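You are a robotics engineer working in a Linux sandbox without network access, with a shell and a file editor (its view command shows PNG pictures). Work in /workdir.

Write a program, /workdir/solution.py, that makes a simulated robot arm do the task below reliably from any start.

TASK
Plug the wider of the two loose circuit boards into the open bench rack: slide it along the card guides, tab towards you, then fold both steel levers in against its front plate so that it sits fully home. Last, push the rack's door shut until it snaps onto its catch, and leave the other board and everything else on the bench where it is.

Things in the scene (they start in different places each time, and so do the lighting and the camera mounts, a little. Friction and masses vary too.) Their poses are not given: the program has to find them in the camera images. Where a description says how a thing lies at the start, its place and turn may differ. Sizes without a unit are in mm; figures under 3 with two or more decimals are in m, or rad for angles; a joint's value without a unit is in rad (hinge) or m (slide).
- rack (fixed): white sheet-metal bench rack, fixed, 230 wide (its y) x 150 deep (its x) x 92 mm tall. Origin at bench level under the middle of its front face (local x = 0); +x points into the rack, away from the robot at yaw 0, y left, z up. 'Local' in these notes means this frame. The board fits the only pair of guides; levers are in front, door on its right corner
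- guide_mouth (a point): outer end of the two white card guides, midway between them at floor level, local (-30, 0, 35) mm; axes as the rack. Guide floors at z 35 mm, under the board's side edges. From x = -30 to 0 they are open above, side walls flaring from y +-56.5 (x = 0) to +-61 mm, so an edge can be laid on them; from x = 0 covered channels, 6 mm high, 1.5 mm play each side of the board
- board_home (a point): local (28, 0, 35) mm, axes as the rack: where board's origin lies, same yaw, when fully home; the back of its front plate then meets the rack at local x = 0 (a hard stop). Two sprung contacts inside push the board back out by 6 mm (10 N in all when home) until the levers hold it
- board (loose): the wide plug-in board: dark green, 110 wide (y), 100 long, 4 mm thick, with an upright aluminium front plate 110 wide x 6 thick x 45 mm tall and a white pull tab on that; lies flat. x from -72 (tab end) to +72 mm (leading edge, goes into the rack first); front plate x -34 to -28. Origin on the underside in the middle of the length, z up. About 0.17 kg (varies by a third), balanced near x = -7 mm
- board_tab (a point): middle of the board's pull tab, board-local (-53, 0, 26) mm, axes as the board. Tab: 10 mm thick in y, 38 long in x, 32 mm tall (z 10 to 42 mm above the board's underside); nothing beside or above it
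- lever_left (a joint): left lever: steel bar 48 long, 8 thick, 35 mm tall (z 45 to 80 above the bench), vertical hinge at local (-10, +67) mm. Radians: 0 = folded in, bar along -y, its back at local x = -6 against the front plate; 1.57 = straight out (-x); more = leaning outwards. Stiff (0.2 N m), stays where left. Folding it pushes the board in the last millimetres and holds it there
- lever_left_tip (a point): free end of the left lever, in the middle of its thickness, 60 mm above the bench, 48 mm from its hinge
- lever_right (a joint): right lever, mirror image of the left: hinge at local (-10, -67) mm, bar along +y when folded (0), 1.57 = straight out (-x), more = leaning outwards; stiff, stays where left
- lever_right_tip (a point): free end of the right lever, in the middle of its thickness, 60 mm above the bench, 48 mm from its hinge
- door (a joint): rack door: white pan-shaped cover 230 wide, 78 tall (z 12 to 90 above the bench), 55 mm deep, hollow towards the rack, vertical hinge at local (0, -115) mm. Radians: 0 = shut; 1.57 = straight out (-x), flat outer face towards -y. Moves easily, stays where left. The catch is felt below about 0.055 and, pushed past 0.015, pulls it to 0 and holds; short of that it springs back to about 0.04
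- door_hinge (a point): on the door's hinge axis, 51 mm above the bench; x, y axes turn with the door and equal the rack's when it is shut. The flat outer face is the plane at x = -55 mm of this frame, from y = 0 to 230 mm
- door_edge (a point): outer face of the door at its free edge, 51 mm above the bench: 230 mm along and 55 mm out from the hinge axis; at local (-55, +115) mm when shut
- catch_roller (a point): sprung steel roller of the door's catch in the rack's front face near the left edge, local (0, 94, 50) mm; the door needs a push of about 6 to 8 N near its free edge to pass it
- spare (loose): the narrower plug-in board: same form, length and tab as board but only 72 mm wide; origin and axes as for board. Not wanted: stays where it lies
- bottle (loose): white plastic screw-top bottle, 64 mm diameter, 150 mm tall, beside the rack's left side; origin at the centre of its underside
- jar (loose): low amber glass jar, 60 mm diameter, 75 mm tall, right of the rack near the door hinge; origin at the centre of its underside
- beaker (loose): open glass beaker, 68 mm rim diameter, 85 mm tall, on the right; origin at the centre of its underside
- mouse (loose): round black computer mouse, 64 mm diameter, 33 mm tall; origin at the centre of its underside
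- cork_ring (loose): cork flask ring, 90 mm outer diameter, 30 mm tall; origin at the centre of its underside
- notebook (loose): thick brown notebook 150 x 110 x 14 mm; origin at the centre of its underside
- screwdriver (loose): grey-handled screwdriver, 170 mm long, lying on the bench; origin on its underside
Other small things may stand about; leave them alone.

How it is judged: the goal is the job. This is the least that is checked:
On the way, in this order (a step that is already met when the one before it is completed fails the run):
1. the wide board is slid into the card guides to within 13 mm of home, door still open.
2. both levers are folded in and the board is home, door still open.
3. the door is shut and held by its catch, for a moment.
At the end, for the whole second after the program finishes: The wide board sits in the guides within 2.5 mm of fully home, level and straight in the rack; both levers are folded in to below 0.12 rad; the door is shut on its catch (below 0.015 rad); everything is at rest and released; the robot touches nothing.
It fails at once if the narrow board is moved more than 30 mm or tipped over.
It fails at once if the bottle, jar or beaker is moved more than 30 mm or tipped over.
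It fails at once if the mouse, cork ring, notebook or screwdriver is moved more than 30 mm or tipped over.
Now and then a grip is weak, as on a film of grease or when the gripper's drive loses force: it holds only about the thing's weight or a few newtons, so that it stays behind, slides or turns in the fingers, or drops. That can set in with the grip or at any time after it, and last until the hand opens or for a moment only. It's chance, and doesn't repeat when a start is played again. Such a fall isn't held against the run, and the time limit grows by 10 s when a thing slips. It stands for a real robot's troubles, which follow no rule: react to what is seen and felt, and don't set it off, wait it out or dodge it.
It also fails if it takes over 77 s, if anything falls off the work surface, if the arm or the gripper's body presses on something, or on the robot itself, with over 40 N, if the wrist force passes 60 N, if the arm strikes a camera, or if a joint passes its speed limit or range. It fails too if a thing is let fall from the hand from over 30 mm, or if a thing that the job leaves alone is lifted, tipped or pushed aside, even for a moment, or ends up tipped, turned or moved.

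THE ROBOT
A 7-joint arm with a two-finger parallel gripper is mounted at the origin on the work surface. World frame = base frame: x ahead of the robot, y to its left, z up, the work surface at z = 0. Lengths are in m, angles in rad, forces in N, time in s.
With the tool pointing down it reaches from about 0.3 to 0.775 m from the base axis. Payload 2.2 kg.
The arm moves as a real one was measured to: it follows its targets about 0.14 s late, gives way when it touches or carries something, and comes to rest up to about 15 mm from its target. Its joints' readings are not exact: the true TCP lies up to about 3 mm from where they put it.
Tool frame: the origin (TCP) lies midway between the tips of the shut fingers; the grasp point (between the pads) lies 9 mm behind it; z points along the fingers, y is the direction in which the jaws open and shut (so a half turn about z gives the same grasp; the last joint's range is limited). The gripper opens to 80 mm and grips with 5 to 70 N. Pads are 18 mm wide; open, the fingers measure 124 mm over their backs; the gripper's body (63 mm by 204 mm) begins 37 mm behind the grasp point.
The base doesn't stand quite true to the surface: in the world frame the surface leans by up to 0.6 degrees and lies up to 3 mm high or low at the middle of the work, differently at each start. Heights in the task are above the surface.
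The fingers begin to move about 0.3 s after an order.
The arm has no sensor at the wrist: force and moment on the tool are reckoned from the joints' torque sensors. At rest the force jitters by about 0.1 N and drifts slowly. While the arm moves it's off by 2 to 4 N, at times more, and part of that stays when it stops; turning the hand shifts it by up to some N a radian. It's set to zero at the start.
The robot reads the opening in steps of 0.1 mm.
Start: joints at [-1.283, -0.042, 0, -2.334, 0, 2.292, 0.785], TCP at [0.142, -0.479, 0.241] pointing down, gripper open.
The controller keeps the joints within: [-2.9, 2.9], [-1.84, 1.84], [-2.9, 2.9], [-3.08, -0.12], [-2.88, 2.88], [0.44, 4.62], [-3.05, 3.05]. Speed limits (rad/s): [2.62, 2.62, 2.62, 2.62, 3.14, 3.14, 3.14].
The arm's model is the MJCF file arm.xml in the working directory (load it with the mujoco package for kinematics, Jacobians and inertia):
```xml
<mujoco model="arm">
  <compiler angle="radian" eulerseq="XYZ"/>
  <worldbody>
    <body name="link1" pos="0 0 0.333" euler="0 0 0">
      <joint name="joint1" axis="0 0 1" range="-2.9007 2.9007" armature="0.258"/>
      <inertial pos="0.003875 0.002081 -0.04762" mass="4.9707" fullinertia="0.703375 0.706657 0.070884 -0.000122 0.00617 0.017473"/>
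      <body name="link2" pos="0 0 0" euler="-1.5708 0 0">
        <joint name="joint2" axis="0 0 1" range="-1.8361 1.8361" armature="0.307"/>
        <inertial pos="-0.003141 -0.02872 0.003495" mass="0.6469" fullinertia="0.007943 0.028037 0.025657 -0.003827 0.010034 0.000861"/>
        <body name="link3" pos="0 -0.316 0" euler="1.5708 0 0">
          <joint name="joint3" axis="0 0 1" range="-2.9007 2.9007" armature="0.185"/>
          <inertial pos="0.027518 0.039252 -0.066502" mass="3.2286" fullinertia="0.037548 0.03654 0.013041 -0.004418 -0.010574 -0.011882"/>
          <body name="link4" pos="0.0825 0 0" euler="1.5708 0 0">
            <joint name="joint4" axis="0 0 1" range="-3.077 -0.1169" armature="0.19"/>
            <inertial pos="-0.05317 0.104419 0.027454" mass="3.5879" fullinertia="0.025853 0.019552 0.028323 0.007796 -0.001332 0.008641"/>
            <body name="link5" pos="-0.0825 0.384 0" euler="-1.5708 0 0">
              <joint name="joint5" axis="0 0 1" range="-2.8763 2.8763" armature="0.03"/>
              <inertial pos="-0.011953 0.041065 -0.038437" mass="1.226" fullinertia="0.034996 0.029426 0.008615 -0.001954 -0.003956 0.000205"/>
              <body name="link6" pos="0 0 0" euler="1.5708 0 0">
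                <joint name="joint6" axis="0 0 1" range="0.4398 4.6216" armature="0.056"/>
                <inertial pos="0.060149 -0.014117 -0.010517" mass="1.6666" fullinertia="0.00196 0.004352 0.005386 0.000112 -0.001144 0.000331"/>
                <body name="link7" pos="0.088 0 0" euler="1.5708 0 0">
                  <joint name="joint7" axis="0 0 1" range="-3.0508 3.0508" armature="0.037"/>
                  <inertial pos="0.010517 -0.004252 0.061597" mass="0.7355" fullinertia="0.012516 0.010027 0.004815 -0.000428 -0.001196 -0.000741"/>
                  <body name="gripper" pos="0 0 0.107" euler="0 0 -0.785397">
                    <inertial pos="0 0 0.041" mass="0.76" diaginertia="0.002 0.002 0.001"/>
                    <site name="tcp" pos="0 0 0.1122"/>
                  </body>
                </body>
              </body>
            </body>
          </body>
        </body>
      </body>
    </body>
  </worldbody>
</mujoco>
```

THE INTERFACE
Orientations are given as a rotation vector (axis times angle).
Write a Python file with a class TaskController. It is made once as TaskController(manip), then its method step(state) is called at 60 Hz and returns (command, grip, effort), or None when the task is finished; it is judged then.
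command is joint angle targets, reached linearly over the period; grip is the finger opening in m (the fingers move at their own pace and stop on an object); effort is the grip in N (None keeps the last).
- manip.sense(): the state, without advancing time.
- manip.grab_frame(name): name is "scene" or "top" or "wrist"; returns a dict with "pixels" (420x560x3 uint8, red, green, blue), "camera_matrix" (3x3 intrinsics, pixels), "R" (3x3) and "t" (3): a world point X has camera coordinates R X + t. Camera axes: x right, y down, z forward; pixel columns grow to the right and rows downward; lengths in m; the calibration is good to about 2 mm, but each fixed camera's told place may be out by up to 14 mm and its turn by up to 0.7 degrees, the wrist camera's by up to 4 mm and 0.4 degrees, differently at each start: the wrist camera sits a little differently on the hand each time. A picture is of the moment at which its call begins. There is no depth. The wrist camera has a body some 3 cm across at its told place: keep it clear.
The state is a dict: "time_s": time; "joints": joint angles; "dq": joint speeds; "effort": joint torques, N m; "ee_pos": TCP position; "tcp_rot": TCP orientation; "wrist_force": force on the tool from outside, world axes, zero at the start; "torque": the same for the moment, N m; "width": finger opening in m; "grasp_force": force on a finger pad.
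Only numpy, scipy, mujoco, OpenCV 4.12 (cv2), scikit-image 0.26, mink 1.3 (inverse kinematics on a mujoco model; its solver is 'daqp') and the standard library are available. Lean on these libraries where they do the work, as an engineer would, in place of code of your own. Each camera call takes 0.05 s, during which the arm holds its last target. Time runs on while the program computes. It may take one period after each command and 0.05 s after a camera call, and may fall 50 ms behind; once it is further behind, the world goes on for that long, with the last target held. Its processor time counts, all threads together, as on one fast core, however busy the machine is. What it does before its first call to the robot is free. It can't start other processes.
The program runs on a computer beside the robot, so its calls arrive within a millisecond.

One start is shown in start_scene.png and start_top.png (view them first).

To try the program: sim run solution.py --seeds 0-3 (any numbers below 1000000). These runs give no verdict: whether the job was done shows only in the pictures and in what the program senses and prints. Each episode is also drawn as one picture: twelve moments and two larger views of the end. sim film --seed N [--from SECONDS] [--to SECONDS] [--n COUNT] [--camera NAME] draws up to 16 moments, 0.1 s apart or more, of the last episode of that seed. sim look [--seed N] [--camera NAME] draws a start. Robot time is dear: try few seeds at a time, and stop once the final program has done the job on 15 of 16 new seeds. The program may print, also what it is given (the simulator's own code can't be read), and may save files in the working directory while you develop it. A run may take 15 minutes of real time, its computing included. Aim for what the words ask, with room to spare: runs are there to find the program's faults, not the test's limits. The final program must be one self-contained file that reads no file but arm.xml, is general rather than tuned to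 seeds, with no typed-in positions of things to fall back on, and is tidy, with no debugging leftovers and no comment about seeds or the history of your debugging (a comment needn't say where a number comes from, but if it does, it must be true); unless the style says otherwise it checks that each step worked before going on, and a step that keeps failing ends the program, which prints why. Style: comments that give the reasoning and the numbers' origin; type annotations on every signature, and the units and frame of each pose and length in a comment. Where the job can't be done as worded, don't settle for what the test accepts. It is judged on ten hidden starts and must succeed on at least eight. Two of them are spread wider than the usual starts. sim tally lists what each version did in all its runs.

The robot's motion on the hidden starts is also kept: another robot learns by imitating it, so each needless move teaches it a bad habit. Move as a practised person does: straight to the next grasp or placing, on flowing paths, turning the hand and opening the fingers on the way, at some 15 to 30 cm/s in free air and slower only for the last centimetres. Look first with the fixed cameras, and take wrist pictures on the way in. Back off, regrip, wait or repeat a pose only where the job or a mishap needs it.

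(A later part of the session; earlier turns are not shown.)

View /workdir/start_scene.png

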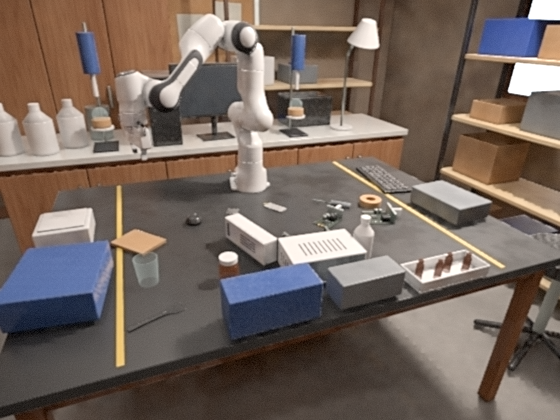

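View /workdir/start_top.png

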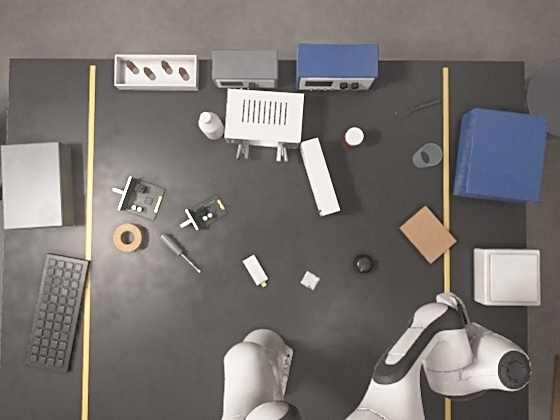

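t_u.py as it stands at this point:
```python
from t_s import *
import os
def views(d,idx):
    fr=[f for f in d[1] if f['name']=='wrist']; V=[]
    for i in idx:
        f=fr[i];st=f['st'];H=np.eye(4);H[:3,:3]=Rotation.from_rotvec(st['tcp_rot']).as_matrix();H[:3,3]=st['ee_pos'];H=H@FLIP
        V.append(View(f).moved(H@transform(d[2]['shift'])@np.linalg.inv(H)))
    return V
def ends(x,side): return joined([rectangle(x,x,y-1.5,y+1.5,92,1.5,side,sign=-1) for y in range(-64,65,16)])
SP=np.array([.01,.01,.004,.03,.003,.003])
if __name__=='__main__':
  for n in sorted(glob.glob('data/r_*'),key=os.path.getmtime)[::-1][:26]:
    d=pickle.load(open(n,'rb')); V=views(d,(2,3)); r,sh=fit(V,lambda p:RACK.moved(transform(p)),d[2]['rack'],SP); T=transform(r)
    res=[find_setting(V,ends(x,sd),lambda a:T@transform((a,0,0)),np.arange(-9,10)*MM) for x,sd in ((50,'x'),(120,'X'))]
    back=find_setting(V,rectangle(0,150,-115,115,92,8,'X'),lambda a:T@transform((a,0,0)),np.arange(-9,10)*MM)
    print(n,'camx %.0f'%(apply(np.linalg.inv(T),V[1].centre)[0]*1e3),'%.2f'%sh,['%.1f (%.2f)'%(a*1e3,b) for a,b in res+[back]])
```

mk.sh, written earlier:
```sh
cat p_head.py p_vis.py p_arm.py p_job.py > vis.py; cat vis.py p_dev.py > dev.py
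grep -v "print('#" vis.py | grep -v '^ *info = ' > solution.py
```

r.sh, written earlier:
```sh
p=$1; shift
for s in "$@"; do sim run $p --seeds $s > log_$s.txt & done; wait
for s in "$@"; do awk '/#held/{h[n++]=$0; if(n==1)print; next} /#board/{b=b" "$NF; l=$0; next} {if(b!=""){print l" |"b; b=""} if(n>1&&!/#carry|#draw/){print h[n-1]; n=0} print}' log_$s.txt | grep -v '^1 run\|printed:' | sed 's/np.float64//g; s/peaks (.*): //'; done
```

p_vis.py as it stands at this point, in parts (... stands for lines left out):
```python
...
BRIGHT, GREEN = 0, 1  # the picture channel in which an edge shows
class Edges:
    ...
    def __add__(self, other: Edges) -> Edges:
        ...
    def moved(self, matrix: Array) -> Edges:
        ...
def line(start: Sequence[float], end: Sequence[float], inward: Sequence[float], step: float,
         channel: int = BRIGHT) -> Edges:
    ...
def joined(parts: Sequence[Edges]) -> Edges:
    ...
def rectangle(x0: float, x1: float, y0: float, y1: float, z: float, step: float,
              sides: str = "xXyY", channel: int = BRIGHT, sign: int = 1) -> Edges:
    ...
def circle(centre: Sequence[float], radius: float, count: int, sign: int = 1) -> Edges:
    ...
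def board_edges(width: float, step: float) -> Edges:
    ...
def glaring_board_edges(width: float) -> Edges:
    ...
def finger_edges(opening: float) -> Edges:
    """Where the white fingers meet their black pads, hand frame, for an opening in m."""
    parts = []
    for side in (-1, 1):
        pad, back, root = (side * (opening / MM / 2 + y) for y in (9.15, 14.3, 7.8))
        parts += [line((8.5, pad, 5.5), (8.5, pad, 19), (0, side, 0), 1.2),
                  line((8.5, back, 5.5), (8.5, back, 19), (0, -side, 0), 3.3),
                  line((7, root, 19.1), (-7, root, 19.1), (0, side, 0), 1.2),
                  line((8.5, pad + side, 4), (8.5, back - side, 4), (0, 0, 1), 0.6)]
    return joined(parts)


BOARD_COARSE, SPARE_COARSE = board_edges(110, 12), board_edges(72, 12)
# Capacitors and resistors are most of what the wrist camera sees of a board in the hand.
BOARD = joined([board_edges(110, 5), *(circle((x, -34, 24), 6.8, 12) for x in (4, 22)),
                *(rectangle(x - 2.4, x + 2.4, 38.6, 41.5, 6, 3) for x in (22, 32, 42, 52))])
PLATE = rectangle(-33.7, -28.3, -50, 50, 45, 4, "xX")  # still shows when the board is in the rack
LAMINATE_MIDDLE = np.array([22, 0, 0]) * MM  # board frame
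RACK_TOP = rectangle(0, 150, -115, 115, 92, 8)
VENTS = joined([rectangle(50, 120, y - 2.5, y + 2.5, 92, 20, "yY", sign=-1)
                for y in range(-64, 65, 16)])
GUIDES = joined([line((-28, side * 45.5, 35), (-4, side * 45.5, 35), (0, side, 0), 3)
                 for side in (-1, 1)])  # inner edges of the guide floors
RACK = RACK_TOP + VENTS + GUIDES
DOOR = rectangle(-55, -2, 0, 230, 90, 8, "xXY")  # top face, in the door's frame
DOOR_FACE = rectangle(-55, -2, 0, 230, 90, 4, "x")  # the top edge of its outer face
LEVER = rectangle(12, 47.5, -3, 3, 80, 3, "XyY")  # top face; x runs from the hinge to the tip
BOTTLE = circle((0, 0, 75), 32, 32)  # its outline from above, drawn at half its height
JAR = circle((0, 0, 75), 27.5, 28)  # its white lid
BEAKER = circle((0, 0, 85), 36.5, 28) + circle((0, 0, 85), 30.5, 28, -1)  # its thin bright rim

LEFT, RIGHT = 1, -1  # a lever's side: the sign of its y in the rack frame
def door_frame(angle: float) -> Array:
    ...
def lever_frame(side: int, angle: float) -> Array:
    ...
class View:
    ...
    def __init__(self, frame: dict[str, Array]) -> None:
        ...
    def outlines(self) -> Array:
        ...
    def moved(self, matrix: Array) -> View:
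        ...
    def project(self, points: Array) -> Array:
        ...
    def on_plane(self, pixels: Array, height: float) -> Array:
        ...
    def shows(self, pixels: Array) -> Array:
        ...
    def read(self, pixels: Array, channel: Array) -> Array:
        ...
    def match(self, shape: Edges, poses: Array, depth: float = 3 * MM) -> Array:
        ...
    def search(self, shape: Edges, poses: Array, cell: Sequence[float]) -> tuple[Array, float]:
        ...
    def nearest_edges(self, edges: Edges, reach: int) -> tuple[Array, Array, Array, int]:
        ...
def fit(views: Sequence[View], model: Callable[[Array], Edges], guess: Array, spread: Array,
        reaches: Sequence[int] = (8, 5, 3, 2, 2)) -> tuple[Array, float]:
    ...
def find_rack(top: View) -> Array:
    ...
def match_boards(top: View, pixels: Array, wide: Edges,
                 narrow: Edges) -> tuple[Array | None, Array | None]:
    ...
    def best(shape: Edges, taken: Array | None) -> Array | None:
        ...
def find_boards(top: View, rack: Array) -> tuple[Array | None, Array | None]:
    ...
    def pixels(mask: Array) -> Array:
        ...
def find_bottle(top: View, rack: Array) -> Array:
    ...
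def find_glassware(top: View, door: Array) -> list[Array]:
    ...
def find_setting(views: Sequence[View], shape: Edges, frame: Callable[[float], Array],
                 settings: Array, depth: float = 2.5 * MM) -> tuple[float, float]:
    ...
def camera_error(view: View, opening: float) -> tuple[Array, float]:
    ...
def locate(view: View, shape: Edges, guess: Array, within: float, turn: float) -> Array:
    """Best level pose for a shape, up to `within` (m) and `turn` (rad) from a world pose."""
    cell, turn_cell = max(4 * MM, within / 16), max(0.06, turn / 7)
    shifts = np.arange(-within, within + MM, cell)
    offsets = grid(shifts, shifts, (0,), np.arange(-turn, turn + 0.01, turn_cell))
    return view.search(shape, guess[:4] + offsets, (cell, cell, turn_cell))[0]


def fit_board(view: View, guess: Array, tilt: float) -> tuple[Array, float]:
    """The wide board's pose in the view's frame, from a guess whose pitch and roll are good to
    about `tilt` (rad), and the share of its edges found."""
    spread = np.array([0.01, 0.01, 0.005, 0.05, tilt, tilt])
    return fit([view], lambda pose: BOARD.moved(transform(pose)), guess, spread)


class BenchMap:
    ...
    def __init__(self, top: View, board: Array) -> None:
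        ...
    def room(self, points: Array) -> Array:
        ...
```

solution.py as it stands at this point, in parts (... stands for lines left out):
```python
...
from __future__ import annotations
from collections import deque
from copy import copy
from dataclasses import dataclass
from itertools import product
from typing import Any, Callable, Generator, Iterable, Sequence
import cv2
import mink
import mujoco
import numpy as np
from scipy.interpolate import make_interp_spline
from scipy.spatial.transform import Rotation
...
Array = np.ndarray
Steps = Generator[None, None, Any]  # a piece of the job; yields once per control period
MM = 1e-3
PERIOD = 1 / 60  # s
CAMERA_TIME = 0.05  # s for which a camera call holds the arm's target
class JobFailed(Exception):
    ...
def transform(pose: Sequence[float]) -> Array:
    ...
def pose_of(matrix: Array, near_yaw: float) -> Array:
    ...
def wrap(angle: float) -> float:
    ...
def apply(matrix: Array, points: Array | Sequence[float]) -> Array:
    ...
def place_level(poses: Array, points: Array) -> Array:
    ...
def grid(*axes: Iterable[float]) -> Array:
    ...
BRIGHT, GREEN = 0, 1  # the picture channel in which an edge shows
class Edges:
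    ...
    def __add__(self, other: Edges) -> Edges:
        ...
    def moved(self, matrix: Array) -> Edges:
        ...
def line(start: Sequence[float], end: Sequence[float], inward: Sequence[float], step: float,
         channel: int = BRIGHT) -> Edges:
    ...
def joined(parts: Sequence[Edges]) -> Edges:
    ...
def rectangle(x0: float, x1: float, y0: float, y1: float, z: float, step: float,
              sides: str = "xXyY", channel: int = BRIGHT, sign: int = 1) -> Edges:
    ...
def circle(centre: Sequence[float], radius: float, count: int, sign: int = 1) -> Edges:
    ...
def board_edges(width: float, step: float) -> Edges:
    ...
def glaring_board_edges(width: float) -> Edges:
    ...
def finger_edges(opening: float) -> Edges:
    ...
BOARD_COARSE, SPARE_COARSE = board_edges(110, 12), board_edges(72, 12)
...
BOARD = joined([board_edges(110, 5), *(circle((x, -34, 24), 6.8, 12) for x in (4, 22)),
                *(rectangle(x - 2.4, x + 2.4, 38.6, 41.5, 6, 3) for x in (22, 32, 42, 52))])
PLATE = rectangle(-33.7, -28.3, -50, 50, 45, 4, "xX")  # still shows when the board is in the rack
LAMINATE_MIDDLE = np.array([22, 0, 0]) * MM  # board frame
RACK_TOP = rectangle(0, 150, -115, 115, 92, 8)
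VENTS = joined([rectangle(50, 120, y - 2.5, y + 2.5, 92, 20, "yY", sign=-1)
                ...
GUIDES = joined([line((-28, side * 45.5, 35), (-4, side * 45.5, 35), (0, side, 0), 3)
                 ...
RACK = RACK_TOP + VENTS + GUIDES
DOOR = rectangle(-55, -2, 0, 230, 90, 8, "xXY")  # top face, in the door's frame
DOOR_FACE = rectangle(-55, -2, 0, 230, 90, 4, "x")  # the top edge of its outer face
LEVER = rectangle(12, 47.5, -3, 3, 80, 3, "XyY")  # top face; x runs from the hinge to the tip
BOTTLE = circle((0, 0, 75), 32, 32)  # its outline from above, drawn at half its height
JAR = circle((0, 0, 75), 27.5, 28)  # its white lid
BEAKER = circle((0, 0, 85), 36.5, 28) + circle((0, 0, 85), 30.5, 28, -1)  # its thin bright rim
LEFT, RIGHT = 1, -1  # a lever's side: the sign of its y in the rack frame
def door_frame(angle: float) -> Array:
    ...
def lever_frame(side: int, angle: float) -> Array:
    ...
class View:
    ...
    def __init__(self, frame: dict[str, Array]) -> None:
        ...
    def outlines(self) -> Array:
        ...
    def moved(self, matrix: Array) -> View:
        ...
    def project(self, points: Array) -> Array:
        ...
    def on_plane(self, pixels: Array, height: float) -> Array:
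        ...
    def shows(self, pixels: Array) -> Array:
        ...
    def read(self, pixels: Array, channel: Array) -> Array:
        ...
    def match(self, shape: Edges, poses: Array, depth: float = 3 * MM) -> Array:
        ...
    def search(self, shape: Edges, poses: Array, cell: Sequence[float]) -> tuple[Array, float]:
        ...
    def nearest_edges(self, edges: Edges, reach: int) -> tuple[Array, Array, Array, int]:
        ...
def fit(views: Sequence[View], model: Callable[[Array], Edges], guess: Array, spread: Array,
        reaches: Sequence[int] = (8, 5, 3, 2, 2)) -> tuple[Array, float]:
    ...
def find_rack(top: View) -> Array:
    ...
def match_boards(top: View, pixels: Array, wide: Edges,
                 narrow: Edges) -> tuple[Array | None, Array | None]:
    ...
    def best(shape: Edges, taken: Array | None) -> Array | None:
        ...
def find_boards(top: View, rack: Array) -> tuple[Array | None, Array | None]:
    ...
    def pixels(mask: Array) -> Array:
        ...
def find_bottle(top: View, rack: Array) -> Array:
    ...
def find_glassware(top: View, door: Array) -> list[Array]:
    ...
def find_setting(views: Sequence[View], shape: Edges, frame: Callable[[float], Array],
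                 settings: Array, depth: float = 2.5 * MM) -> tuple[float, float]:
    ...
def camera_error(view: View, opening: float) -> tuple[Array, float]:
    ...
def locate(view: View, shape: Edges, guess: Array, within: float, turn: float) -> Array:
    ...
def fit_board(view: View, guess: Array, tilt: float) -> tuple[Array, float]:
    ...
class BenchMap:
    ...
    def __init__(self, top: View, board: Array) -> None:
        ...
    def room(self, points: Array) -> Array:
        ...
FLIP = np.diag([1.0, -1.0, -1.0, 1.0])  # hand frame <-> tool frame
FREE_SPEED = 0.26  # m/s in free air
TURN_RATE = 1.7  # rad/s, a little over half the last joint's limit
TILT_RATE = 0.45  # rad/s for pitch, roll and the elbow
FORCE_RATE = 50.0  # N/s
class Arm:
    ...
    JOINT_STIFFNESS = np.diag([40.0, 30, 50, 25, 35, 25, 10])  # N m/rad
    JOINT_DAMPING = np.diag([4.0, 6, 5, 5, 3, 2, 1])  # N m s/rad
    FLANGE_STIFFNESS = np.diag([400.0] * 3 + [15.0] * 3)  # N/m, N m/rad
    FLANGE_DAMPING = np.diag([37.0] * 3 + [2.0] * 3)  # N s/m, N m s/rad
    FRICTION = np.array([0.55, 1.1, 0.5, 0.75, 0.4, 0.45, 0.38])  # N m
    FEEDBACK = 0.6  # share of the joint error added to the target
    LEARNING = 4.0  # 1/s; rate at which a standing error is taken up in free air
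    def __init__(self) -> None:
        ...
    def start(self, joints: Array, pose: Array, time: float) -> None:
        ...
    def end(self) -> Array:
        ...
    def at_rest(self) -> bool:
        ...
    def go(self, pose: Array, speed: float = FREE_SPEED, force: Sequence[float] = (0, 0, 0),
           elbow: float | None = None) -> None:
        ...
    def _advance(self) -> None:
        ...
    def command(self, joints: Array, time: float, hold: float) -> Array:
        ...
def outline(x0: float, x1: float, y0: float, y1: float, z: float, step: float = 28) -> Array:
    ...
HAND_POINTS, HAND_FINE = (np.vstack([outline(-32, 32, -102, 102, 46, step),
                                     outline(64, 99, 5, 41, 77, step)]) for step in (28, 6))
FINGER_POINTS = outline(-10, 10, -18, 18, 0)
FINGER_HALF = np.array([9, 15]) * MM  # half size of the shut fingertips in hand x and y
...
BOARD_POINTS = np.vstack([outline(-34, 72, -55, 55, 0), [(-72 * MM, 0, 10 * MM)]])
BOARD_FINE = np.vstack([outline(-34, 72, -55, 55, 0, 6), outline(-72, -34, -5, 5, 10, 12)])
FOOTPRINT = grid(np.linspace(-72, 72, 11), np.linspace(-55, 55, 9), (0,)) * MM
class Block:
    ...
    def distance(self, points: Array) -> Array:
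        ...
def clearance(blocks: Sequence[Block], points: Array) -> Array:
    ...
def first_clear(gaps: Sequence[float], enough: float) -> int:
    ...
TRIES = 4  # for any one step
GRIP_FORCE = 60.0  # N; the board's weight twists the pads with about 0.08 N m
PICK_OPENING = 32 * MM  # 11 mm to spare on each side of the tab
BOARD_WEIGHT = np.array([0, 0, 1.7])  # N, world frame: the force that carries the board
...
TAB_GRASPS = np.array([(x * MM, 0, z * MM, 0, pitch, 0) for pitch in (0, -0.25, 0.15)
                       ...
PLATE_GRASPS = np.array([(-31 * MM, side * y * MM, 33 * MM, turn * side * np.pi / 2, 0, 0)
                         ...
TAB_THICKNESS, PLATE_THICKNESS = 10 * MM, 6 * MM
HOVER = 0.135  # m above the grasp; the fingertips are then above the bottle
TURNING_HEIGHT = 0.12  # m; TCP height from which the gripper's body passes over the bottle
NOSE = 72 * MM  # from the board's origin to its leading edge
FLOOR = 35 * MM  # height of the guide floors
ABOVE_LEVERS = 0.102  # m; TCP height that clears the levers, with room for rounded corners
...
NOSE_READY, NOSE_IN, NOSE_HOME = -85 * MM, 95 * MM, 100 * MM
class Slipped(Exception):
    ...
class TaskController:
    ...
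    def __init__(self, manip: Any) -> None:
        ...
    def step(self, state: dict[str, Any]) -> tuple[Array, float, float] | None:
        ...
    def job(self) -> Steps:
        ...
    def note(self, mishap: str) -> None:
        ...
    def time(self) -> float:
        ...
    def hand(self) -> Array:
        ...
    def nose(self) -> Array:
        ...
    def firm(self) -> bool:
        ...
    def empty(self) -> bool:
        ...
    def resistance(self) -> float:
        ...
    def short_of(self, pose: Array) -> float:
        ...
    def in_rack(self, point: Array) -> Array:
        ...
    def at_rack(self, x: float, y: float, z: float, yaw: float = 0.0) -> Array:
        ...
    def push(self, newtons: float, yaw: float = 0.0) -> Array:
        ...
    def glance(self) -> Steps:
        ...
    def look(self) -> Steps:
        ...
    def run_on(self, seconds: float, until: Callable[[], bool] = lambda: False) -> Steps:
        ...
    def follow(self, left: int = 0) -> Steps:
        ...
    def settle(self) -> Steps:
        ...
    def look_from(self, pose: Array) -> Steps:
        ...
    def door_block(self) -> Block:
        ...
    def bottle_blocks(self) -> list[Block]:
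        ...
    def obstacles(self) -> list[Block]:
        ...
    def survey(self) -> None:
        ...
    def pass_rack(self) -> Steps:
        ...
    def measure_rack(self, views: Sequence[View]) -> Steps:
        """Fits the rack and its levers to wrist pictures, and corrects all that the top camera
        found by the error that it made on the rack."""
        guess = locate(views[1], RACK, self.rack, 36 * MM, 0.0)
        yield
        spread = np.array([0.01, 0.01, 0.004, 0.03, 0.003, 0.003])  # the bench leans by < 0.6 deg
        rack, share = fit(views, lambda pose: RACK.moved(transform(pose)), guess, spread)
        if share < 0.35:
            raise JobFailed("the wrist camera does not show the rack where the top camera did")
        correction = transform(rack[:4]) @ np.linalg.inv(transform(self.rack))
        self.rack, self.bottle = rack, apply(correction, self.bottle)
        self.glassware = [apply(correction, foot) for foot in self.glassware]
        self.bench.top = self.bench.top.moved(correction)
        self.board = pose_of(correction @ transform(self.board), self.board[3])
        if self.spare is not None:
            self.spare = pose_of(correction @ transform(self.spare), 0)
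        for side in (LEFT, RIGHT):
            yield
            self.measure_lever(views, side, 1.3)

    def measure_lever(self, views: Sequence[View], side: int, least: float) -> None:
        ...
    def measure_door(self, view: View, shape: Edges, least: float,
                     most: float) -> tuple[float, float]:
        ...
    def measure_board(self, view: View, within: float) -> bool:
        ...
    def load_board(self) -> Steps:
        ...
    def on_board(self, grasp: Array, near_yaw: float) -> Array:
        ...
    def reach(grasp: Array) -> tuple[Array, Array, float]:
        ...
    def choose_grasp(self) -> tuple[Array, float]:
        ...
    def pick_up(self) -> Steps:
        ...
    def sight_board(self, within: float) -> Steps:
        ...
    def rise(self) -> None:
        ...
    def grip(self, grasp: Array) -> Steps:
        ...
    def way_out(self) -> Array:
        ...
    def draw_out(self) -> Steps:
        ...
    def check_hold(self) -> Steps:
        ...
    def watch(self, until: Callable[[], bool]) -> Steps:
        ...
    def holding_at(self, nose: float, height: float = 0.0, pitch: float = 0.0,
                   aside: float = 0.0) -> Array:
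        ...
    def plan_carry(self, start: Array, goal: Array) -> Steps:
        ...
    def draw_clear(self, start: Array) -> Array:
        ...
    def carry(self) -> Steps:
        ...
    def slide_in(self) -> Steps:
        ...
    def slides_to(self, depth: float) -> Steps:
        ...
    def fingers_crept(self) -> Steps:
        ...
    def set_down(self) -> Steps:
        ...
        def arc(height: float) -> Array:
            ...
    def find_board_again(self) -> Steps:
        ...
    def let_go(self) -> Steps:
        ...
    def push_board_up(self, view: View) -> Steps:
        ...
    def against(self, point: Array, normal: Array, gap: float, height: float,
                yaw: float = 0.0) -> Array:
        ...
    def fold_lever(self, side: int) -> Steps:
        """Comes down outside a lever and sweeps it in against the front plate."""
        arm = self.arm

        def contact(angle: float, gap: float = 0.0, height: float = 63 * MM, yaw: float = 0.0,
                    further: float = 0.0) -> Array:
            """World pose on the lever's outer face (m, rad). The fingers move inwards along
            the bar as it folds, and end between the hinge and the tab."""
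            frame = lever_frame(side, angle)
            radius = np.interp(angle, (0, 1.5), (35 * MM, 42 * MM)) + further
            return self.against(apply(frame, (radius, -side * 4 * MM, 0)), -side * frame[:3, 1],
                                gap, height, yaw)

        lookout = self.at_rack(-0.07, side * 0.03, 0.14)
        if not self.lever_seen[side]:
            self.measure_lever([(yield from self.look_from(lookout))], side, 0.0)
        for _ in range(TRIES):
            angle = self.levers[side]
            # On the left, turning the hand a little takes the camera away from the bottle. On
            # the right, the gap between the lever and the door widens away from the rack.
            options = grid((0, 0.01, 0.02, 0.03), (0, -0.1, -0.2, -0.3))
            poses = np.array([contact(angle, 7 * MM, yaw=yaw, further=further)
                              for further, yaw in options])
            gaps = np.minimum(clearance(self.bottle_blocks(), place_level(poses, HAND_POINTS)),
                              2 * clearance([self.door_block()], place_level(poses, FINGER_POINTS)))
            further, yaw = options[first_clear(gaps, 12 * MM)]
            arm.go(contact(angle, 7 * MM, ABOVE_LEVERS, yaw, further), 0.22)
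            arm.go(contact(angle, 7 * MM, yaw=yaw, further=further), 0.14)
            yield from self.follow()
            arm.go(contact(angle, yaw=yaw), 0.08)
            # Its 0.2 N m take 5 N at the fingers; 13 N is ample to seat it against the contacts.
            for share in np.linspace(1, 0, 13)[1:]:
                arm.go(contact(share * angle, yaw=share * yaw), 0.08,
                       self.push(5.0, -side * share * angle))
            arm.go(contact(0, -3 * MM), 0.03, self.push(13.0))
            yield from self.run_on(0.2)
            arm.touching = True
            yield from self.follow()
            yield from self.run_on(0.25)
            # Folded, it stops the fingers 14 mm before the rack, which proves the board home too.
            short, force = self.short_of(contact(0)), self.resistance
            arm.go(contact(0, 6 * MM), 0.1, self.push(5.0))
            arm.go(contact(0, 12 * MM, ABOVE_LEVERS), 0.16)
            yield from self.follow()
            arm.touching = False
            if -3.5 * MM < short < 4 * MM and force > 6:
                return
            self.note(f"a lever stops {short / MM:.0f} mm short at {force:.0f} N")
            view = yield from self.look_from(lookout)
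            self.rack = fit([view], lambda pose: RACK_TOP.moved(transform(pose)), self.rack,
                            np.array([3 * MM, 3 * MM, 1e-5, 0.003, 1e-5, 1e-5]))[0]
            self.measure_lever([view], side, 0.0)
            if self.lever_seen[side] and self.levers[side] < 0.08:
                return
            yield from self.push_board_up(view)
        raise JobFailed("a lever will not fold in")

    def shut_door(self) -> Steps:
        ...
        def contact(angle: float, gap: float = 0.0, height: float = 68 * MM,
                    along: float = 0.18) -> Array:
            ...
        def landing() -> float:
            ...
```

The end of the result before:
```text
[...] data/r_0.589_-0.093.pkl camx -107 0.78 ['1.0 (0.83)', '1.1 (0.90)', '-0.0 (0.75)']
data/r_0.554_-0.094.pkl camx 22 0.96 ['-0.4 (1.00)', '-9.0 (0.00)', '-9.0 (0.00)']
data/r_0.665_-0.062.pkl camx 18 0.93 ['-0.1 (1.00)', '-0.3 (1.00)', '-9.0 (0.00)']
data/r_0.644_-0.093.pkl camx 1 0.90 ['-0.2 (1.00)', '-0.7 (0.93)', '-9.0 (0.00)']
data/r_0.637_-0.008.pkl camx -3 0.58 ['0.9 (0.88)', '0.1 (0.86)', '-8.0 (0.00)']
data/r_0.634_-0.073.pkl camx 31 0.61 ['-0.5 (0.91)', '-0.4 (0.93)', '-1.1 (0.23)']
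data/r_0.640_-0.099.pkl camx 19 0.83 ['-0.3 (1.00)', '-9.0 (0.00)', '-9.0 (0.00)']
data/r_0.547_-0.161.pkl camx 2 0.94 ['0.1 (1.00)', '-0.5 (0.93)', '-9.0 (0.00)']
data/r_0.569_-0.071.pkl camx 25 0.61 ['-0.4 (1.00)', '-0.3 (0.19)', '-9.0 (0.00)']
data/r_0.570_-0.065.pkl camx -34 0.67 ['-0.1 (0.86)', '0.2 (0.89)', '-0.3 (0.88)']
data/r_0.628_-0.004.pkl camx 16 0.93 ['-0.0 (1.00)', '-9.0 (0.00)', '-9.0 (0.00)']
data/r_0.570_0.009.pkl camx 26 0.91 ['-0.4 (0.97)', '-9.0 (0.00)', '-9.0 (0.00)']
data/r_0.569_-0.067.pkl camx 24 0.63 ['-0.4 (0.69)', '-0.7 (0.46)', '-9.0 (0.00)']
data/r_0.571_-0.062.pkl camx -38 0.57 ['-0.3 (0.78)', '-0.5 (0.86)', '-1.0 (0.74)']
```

```bash
cd /workdir && python - <<'E'
s=open('p_vis.py').read()
def rep(a,b,n=1):
    global s
    assert s.count(a)==n,(a,s.count(a))
    s=s.replace(a,b)
rep('''RACK = RACK_TOP + VENTS + GUIDES
''','''# The slots' ends fix the rack's x: its front edge alone is easily taken for one below it.
VENT_ENDS = joined([rectangle(50, 120, y - 1.5, y + 1.5, 92, 1, "xX", sign=-1)
                    for y in range(-64, 65, 16)])
RACK = RACK_TOP + VENTS + VENT_ENDS + GUIDES
''')
rep('''def fit_board(''','''def fit_rack(views: Sequence[View], guess: Array, within: float) -> tuple[Array, float]:
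    """The rack's pose (world frame) in wrist pictures, from a guess that is good to `within`
    (m), and the share of its edges found."""
    guess = locate(views[-1], RACK, guess, within, 0.0)
    spread = np.array([0.01, 0.01, 0.004, 0.03, 0.003, 0.003])  # the bench leans by < 0.6 deg
    return fit(views, lambda pose: RACK.moved(transform(pose)), guess, spread)


def fit_board(''')
open('p_vis.py','w').write(s)
s=open('p_job.py').read()
rep('''        guess = locate(views[1], RACK, self.rack, 36 * MM, 0.0)
        yield
        spread = np.array([0.01, 0.01, 0.004, 0.03, 0.003, 0.003])  # the bench leans by < 0.6 deg
        rack, share = fit(views, lambda pose: RACK.moved(transform(pose)), guess, spread)
''','''        rack, share = fit_rack(views, self.rack, 36 * MM)
''')
rep("lookout = self.at_rack(-0.07, side * 0.03, 0.14)","lookout = self.at_rack(-0.04, side * 0.03, 0.16)  # shows the levers and the vent slots")
rep('''            self.rack = fit([view], lambda pose: RACK_TOP.moved(transform(pose)), self.rack,
                            np.array([3 * MM, 3 * MM, 1e-5, 0.003, 1e-5, 1e-5]))[0]
''','''            rack, share = fit_rack([view], self.rack, 8 * MM)
            print('#refit', rack - self.rack, share)
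            if share > 0.35:
                self.rack = rack
''')
open('p_job.py','w').write(s)
E
sh mk.sh; cat > t_v.py <<'E'
from t_u import *
rng=np.random.default_rng(0)
for n in sorted(glob.glob('data/r_*'),key=os.path.getmtime)[::-1][:26]:
    d=pickle.load(open(n,'rb')); V=views(d,(2,3)); r0=d[2]['rack']; R=[];S=[];t=time.process_time()
    for k in range(12):
        g=r0*(1,1,0,1,0,0)+np.r_[rng.uniform(-.027,.027,2),0,rng.uniform(-.015,.015),0,0]
        r,sh=fit_rack(V,g,36*MM); R.append(r-r0); S.append(sh)
    R=np.array(R)[:,:4]*1e3; print(n[5:],np.round(np.median(R,0),1),'range',np.round(np.ptp(R,axis=0),1),'share %.2f t %.3f'%(min(S),(time.process_time()-t)/12))
E
python t_v.py
```

```text
r_0.629_-0.018.pkl [ 5.2  0.3 -0.1 -4.4] range [0.1 0.1 0.1 0.6] share 0.84 t 0.030
r_0.578_0.078.pkl [0.2 0.9 0.2 3. ] range [0.  0.  0.  0.2] share 0.68 t 0.025
r_0.609_-0.204.pkl [ 0.1  0.7 -0.3  1.1] range [0.  0.1 0.1 0.2] share 0.93 t 0.026
r_0.570_-0.080.pkl [ 0.3  0.6 -0.2  1.6] range [0.  0.  0.  0.4] share 0.93 t 0.026
r_0.536_0.058.pkl [0.2 0.7 0.2 1.8] range [0.  0.1 0.2 0.2] share 0.86 t 0.024
r_0.600_-0.138.pkl [0.4 1.  0.1 2.9] range [0.1 0.1 0.1 0.6] share 0.85 t 0.024
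r_0.650_-0.080.pkl [-0.1  1.  -0.5  0.4] range [0.  0.  0.  0.1] share 0.89 t 0.027
r_0.550_-0.076.pkl [ 0.4  0.5  0.3 -0.4] range [0.  0.  0.1 0.2] share 0.89 t 0.027
r_0.602_-0.041.pkl [-0.3  0.3 -1.   1.4] range [0.  0.  0.  0.3] share 0.92 t 0.026
r_0.570_-0.051.pkl [ 0.3  0.1  0.6 -0.2] range [0.1 0.1 0.2 0.4] share 0.75 t 0.024
r_0.610_-0.141.pkl [ 0.4  0.3  0.5 -2.3] range [0.2 0.  0.2 0.7] share 0.78 t 0.023
r_0.586_0.019.pkl [-0.1  0.6 -0.3  1.7] range [0.  0.  0.  0.2] share 0.90 t 0.023
r_0.589_-0.093.pkl [0.3 0.9 0.5 6.4] range [0.2 0.1 0.2 0.4] share 0.76 t 0.027
r_0.554_-0.094.pkl [-0.   0.7 -0.3  2.1] range [0.  0.  0.  0.1] share 0.88 t 0.028
r_0.665_-0.062.pkl [-0.   0.8 -0.2  0.1] range [0.  0.  0.  0.1] share 0.93 t 0.028
r_0.644_-0.093.pkl [-0.4  0.4 -0.7  1.5] range [0.  0.  0.  0.1] share 0.89 t 0.027
r_0.637_-0.008.pkl [ 0.6  0.7 -0.6  7.5] range [0.4 0.4 0.6 1.7] share 0.57 t 0.026
r_0.634_-0.073.pkl [-0.   1.  -1.   0.3] range [0.  0.  0.1 0.2] share 0.67 t 0.026
r_0.640_-0.099.pkl [-0.1  0.7 -0.4  1.4] range [0.  0.  0.1 0.2] share 0.82 t 0.025
r_0.547_-0.161.pkl [ 0.   0.7 -0.3  1.5] range [0.  0.1 0.1 0.2] share 0.90 t 0.025
r_0.569_-0.071.pkl [-0.1  0.9 -1.   4.2] range [0.  0.1 0.1 0.4] share 0.63 t 0.027
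r_0.570_-0.065.pkl [ 0.4  0.7 -0.2 -2.6] range [0.1 0.  0.1 0.2] share 0.74 t 0.026
r_0.628_-0.004.pkl [ 0.   0.6 -0.2  1.5] range [0. 0. 0. 0.] share 0.93 t 0.027
r_0.570_0.009.pkl [-0.3  0.6 -0.4  0.5] range [0.  0.  0.  0.2] share 0.88 t 0.025
r_0.569_-0.067.pkl [ 0.3 -0.2  1.1 -1. ] range [0.1 0.9 1.  0.8] share 0.59 t 0.025
r_0.571_-0.062.pkl [ 0.4  0.1 -0.4 -2.9] range [0.2 0.3 0.3 0.4] share 0.64 t 0.026
```

```bash
cd /workdir && cat dev.py > f_a.py; cat >> f_a.py <<'E'
_D = TaskController
class TaskController(_D):
    def fold_lever(s, side):
        s.rack = s.rack + np.r_[s.push(-0.011 if side == LEFT else -0.005), 0, 0, 0]; print('FAULT rack bias')
        yield from super().fold_lever(side)
E
(sh r.sh f_a.py 712 > o_a & sh r.sh dev.py 706 > o_b; wait); cat o_a o_b | grep -v '#cam\|#held\|#board\|#draw\|#grasp'; sim tally | tail -3
```

```text
seed 712: ran (28.76 s, 0.17 s of it while the program computed)
  {'wrist_N': 23.54, 'joint_speed': 0.69}
    #lever seen 1.76 0.88
    #lever seen 1.82 1.00
    #rack [ 0.5931 -0.0011  0.0029  0.0646 -0.001   0.0007] 0.87 [ 0.0032  0.0023  0.0029 -0.0022 -0.001   0.0007]
    #lever seen 1.78 0.77
    #lever seen 1.78 0.79
    #carry (0.065, array([-0.2, -0.1,  0. ]), (0.017362293903288816), (0.38095238095238093), (5.029194240225994))
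    #crept 0.1 0.81
    #in [ 0.0202  0.0002  0.034   0.0026 -0.0028  0.0068] 0.6918777064349483
    FAULT rack bias
    #lever start 0.0 -0.1 0.008663922646614466 0.016640271422786797
    #lever end -2.3 10.2
    FAULT rack bias
    #lever start 0.0 0.0 0.02542765889133991 0.02542765889133991
    #lever end -16.0 1.3
    At 17.5 s: a lever stops -16 mm short at 1 N.
    #refit [ 0.0074  0.001  -0.0015  0.006   0.0009 -0.0016] 0.39215686274509803
    #lever seen 1.71 0.69
    #out 31.3 0.06
    #lever start 0.0 0.0 0.033962503041398806 0.033962503041398806
    #lever end -6.9 8.5
    At 20.7 s: a lever stops -7 mm short at 9 N.
    #refit [ 0.008   0.0005 -0.0004 -0.0044  0.0002  0.0015] 0.6341463414634146
    #lever seen 0.03 0.73
    VERIFY levers [array([0.091, 0.808]), array([0.026, 0.615])] tab (0.0006128086046214129, 0.9)
    #landing 1 [0.0762 0.0572 0.0993 0.0453 0.0431]
    #door -0.8 -0.002 1.00
    Done at 27.4 s: board home, levers folded, door on its catch.
    data/r_0.593_-0.001.pkl
seed 712 drawn, picture: /workdir/pics/film_60_712.png
seed 706: ran (24.09 s, 0.14 s of it while the program computed)
  {'wrist_N': 24.26, 'joint_speed': 0.69}
    #lever seen 1.61 0.85
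    #lever seen 1.82 0.96
    #rack [ 0.6347 -0.0181  0.0027 -0.0567 -0.0004  0.0033] 0.91 [-0.0119  0.0051  0.0027 -0.0104 -0.0004  0.0033]
    #lever seen 1.61 1.00
    #lever seen 1.81 0.79
    #carry (0.065, array([ 0. , -0.1,  0.5]), (0.017513000243983064), (0.47619047619047616), (3.7160215928885343))
    #crept -0.0 0.44
    #in [ 0.02    0.0015  0.0348  0.0029 -0.004   0.0046] -2.466287288885752
    #lever start 0.0 0.0 0.029847482023538343 0.029847482023538343
    #lever end 1.1 11.9
    #lever start 0.0 0.0 0.021988339025464043 0.021988339025464043
    #lever end 0.1 11.9
    VERIFY levers [array([0.04 , 0.923]), array([-0.007,  0.269])] tab (0.0001839719411286824, 0.8)
    #landing 1 [0.1113 0.0888 0.1361 0.0702 0.0579]
    #door 0.3 -0.001 0.77
    Done at 22.7 s: board home, levers folded, door on its catch.
    data/r_0.635_-0.018.pkl
seed 706 drawn, picture: /workdir/pics/film_61_706.png
version 30, dev.py: 1 runs, on seeds 706; peak wrist force 24 N, highest fall 0 mm, largest shift of a thing to be left alone 0 mm
version 31, f_a.py: 1 runs, on seeds 712; peak wrist force 24 N, highest fall 0 mm, largest shift of a thing to be left alone 0 mm
The program as it stands hasn't run.
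```

```bash
cd /workdir && awk 'length>100' solution.py; grep -n "print(\|seed\|RACK_TOP" solution.py; md5sum solution.py; sh r.sh solution.py 720 721 722 723; sim tally | tail -1; sh r.sh solution.py 724 725 726 727; sim tally | tail -1
```

```text
181:RACK_TOP = rectangle(0, 150, -115, 115, 92, 8)
189:RACK = RACK_TOP + VENTS + VENT_ENDS + GUIDES
722:            print(f"Gave up at {self.time:.1f} s: {failure}.")
737:        print(f"Done at {self.time:.1f} s: board home, levers folded, door on its catch.")
741:        print(f"At {self.time:.1f} s: {mishap}.")
60028897eb05f57cc92733aceedc21a9  solution.py
seed 720: ran (25.89 s, 0.19 s of it while the program computed)
  {'wrist_N': 22.29, 'joint_speed': 0.66}
    At 6.3 s: the grip has gone weak.
    Done at 24.5 s: board home, levers folded, door on its catch.
seed 720 drawn, picture: /workdir/pics/film_63_720.png
seed 721: ran (25.17 s, 0.27 s of it while the program computed)
  {'wrist_N': 19.95, 'joint_speed': 0.65}
    Done at 23.8 s: board home, levers folded, door on its catch.
seed 721 drawn, picture: /workdir/pics/film_62_721.png
seed 722: ran (27.8 s, 0.43 s of it while the program computed)
  {'wrist_N': 24.35, 'joint_speed': 0.71}
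    Done at 26.4 s: board home, levers folded, door on its catch.
seed 722 drawn, picture: /workdir/pics/film_65_722.png
seed 723: ran (24.44 s, 0.24 s of it while the program computed)
  {'wrist_N': 25.15, 'joint_speed': 0.72}
    Done at 23.1 s: board home, levers folded, door on its catch.
seed 723 drawn, picture: /workdir/pics/film_64_723.png
version 32, solution.py as it stands: 4 runs, on seeds 720-723; peak wrist force 25 N, highest fall 0 mm, largest shift of a thing to be left alone 0 mm
seed 724: ran (27.5 s, 0.47 s of it while the program computed)
  {'wrist_N': 26.29, 'joint_speed': 0.71}
    At 6.3 s: the board has moved in the fingers.
    Done at 26.1 s: board home, levers folded, door on its catch.
seed 724 drawn, picture: /workdir/pics/film_67_724.png
seed 725: ran (26.38 s, 0.23 s of it while the program computed)
  {'wrist_N': 25.4, 'joint_speed': 0.7}
    Done at 25.0 s: board home, levers folded, door on its catch.
seed 725 drawn, picture: /workdir/pics/film_66_725.png
seed 726: ran (25.76 s, 0.24 s of it while the program computed)
  {'wrist_N': 22.86, 'joint_speed': 0.67}
    Done at 24.4 s: board home, levers folded, door on its catch.
seed 726 drawn, picture: /workdir/pics/film_69_726.png
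seed 727: ran (24.92 s, 0.17 s of it while the program computed)
  {'wrist_N': 23.6, 'joint_speed': 0.67}
    At 5.9 s: the grip has gone weak.
    Done at 23.6 s: board home, levers folded, door on its catch.
seed 727 drawn, picture: /workdir/pics/film_68_727.png
version 32, solution.py as it stands: 8 runs, on seeds 720-727; peak wrist force 26 N, highest fall 0 mm, largest shift of a thing to be left alone 0 mm
```

```bash
cd /workdir && sh r.sh solution.py 728 729 730 731; sim tally | tail -1; sh r.sh solution.py 732 733 734 735; sim tally | tail -1
python - <<'E'
import cv2,numpy as np,glob
o=[]
for s in range(720,736):
    f=cv2.imread(sorted(glob.glob(f'pics/film_*_{s}.png'))[-1])[675:]
    w=cv2.resize(f[:300,:600],None,fx=.33,fy=.33,interpolation=cv2.INTER_AREA); t=f[40:330,700:1100].copy(); t[-w.shape[0]:,:w.shape[1]]=w; cv2.putText(t,str(s),(4,16),0,.6,(0,255,255),2); o.append(t)
cv2.imwrite('m.png',np.vstack([np.hstack(o[i:i+4]) for i in range(0,16,4)]))
E
```

View /workdir/m.png

```text
seed 728: ran (23.77 s, 0.23 s of it while the program computed)
  {'wrist_N': 23.99, 'joint_speed': 0.68}
    Done at 22.4 s: board home, levers folded, door on its catch.
seed 728 drawn, picture: /workdir/pics/film_70_728.png
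seed 729: ran (24.59 s, 0.33 s of it while the program computed)
  {'wrist_N': 20.42, 'joint_speed': 0.67}
    Done at 23.2 s: board home, levers folded, door on its catch.
seed 729 drawn, picture: /workdir/pics/film_73_729.png
seed 730: ran (23.11 s, 0.16 s of it while the program computed)
  {'wrist_N': 24.44, 'joint_speed': 0.7}
    Done at 21.8 s: board home, levers folded, door on its catch.
seed 730 drawn, picture: /workdir/pics/film_71_730.png
seed 731: ran (23.81 s, 0.23 s of it while the program computed)
  {'wrist_N': 22.82, 'joint_speed': 0.69}
    Done at 22.5 s: board home, levers folded, door on its catch.
seed 731 drawn, picture: /workdir/pics/film_72_731.png
version 32, solution.py as it stands: 12 runs, on seeds 720-731; peak wrist force 26 N, highest fall 0 mm, largest shift of a thing to be left alone 0 mm
seed 732: ran (25.42 s, 0.59 s of it while the program computed)
  {'wrist_N': 24.13, 'joint_speed': 0.67}
    Done at 24.1 s: board home, levers folded, door on its catch.
seed 732 drawn, picture: /workdir/pics/film_76_732.png
seed 733: ran (24.01 s, 0.31 s of it while the program computed)
  {'wrist_N': 25.64, 'joint_speed': 0.69}
    Done at 22.7 s: board home, levers folded, door on its catch.
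seed 733 drawn, picture: /workdir/pics/film_74_733.png
seed 734: ran (23.63 s, 0.43 s of it while the program computed)
  {'wrist_N': 24.45, 'joint_speed': 0.68}
    Done at 22.3 s: board home, levers folded, door on its catch.
seed 734 drawn, picture: /workdir/pics/film_75_734.png
seed 735: ran (25.85 s, 0.18 s of it while the program computed)
  {'wrist_N': 25.79, 'joint_speed': 0.69}
    At 5.6 s: the grip has gone weak.
    Done at 24.5 s: board home, levers folded, door on its catch.
seed 735 drawn, picture: /workdir/pics/film_77_735.png
version 32, solution.py as it stands: 16 runs, on seeds 720-735; peak wrist force 26 N, highest fall 0 mm, largest shift of a thing to be left alone 0 mm
```

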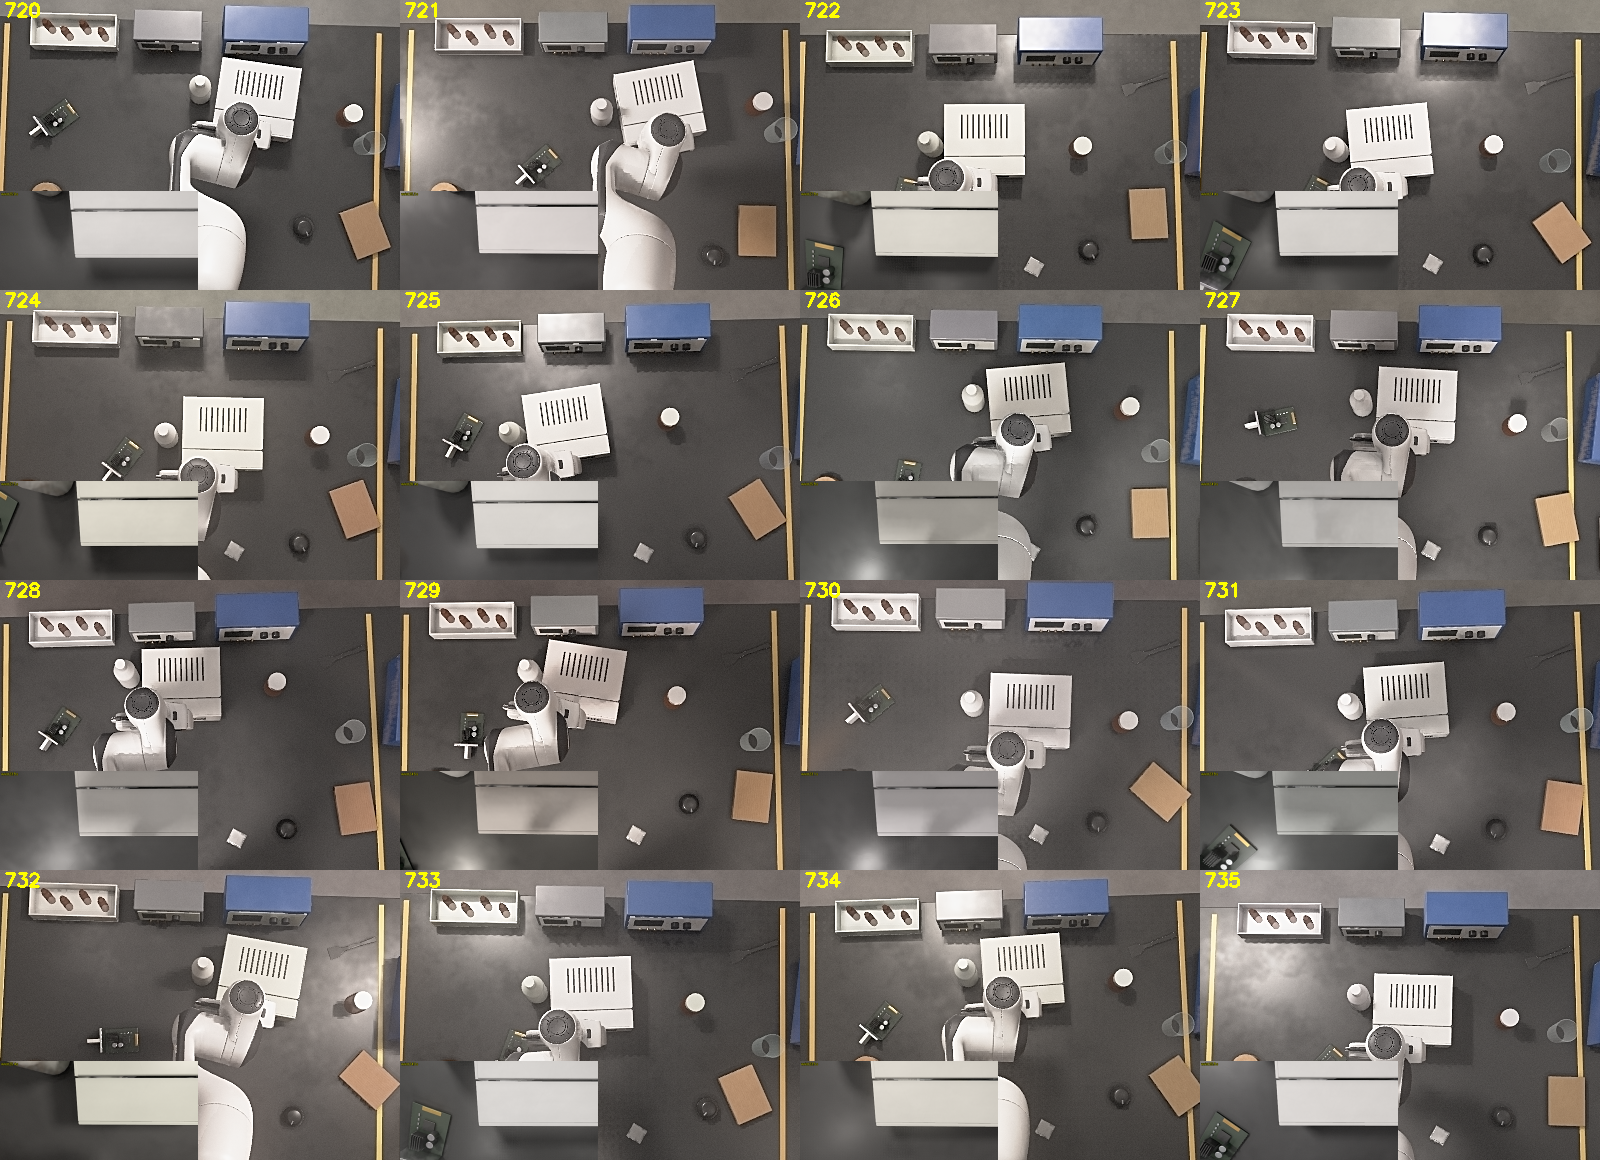

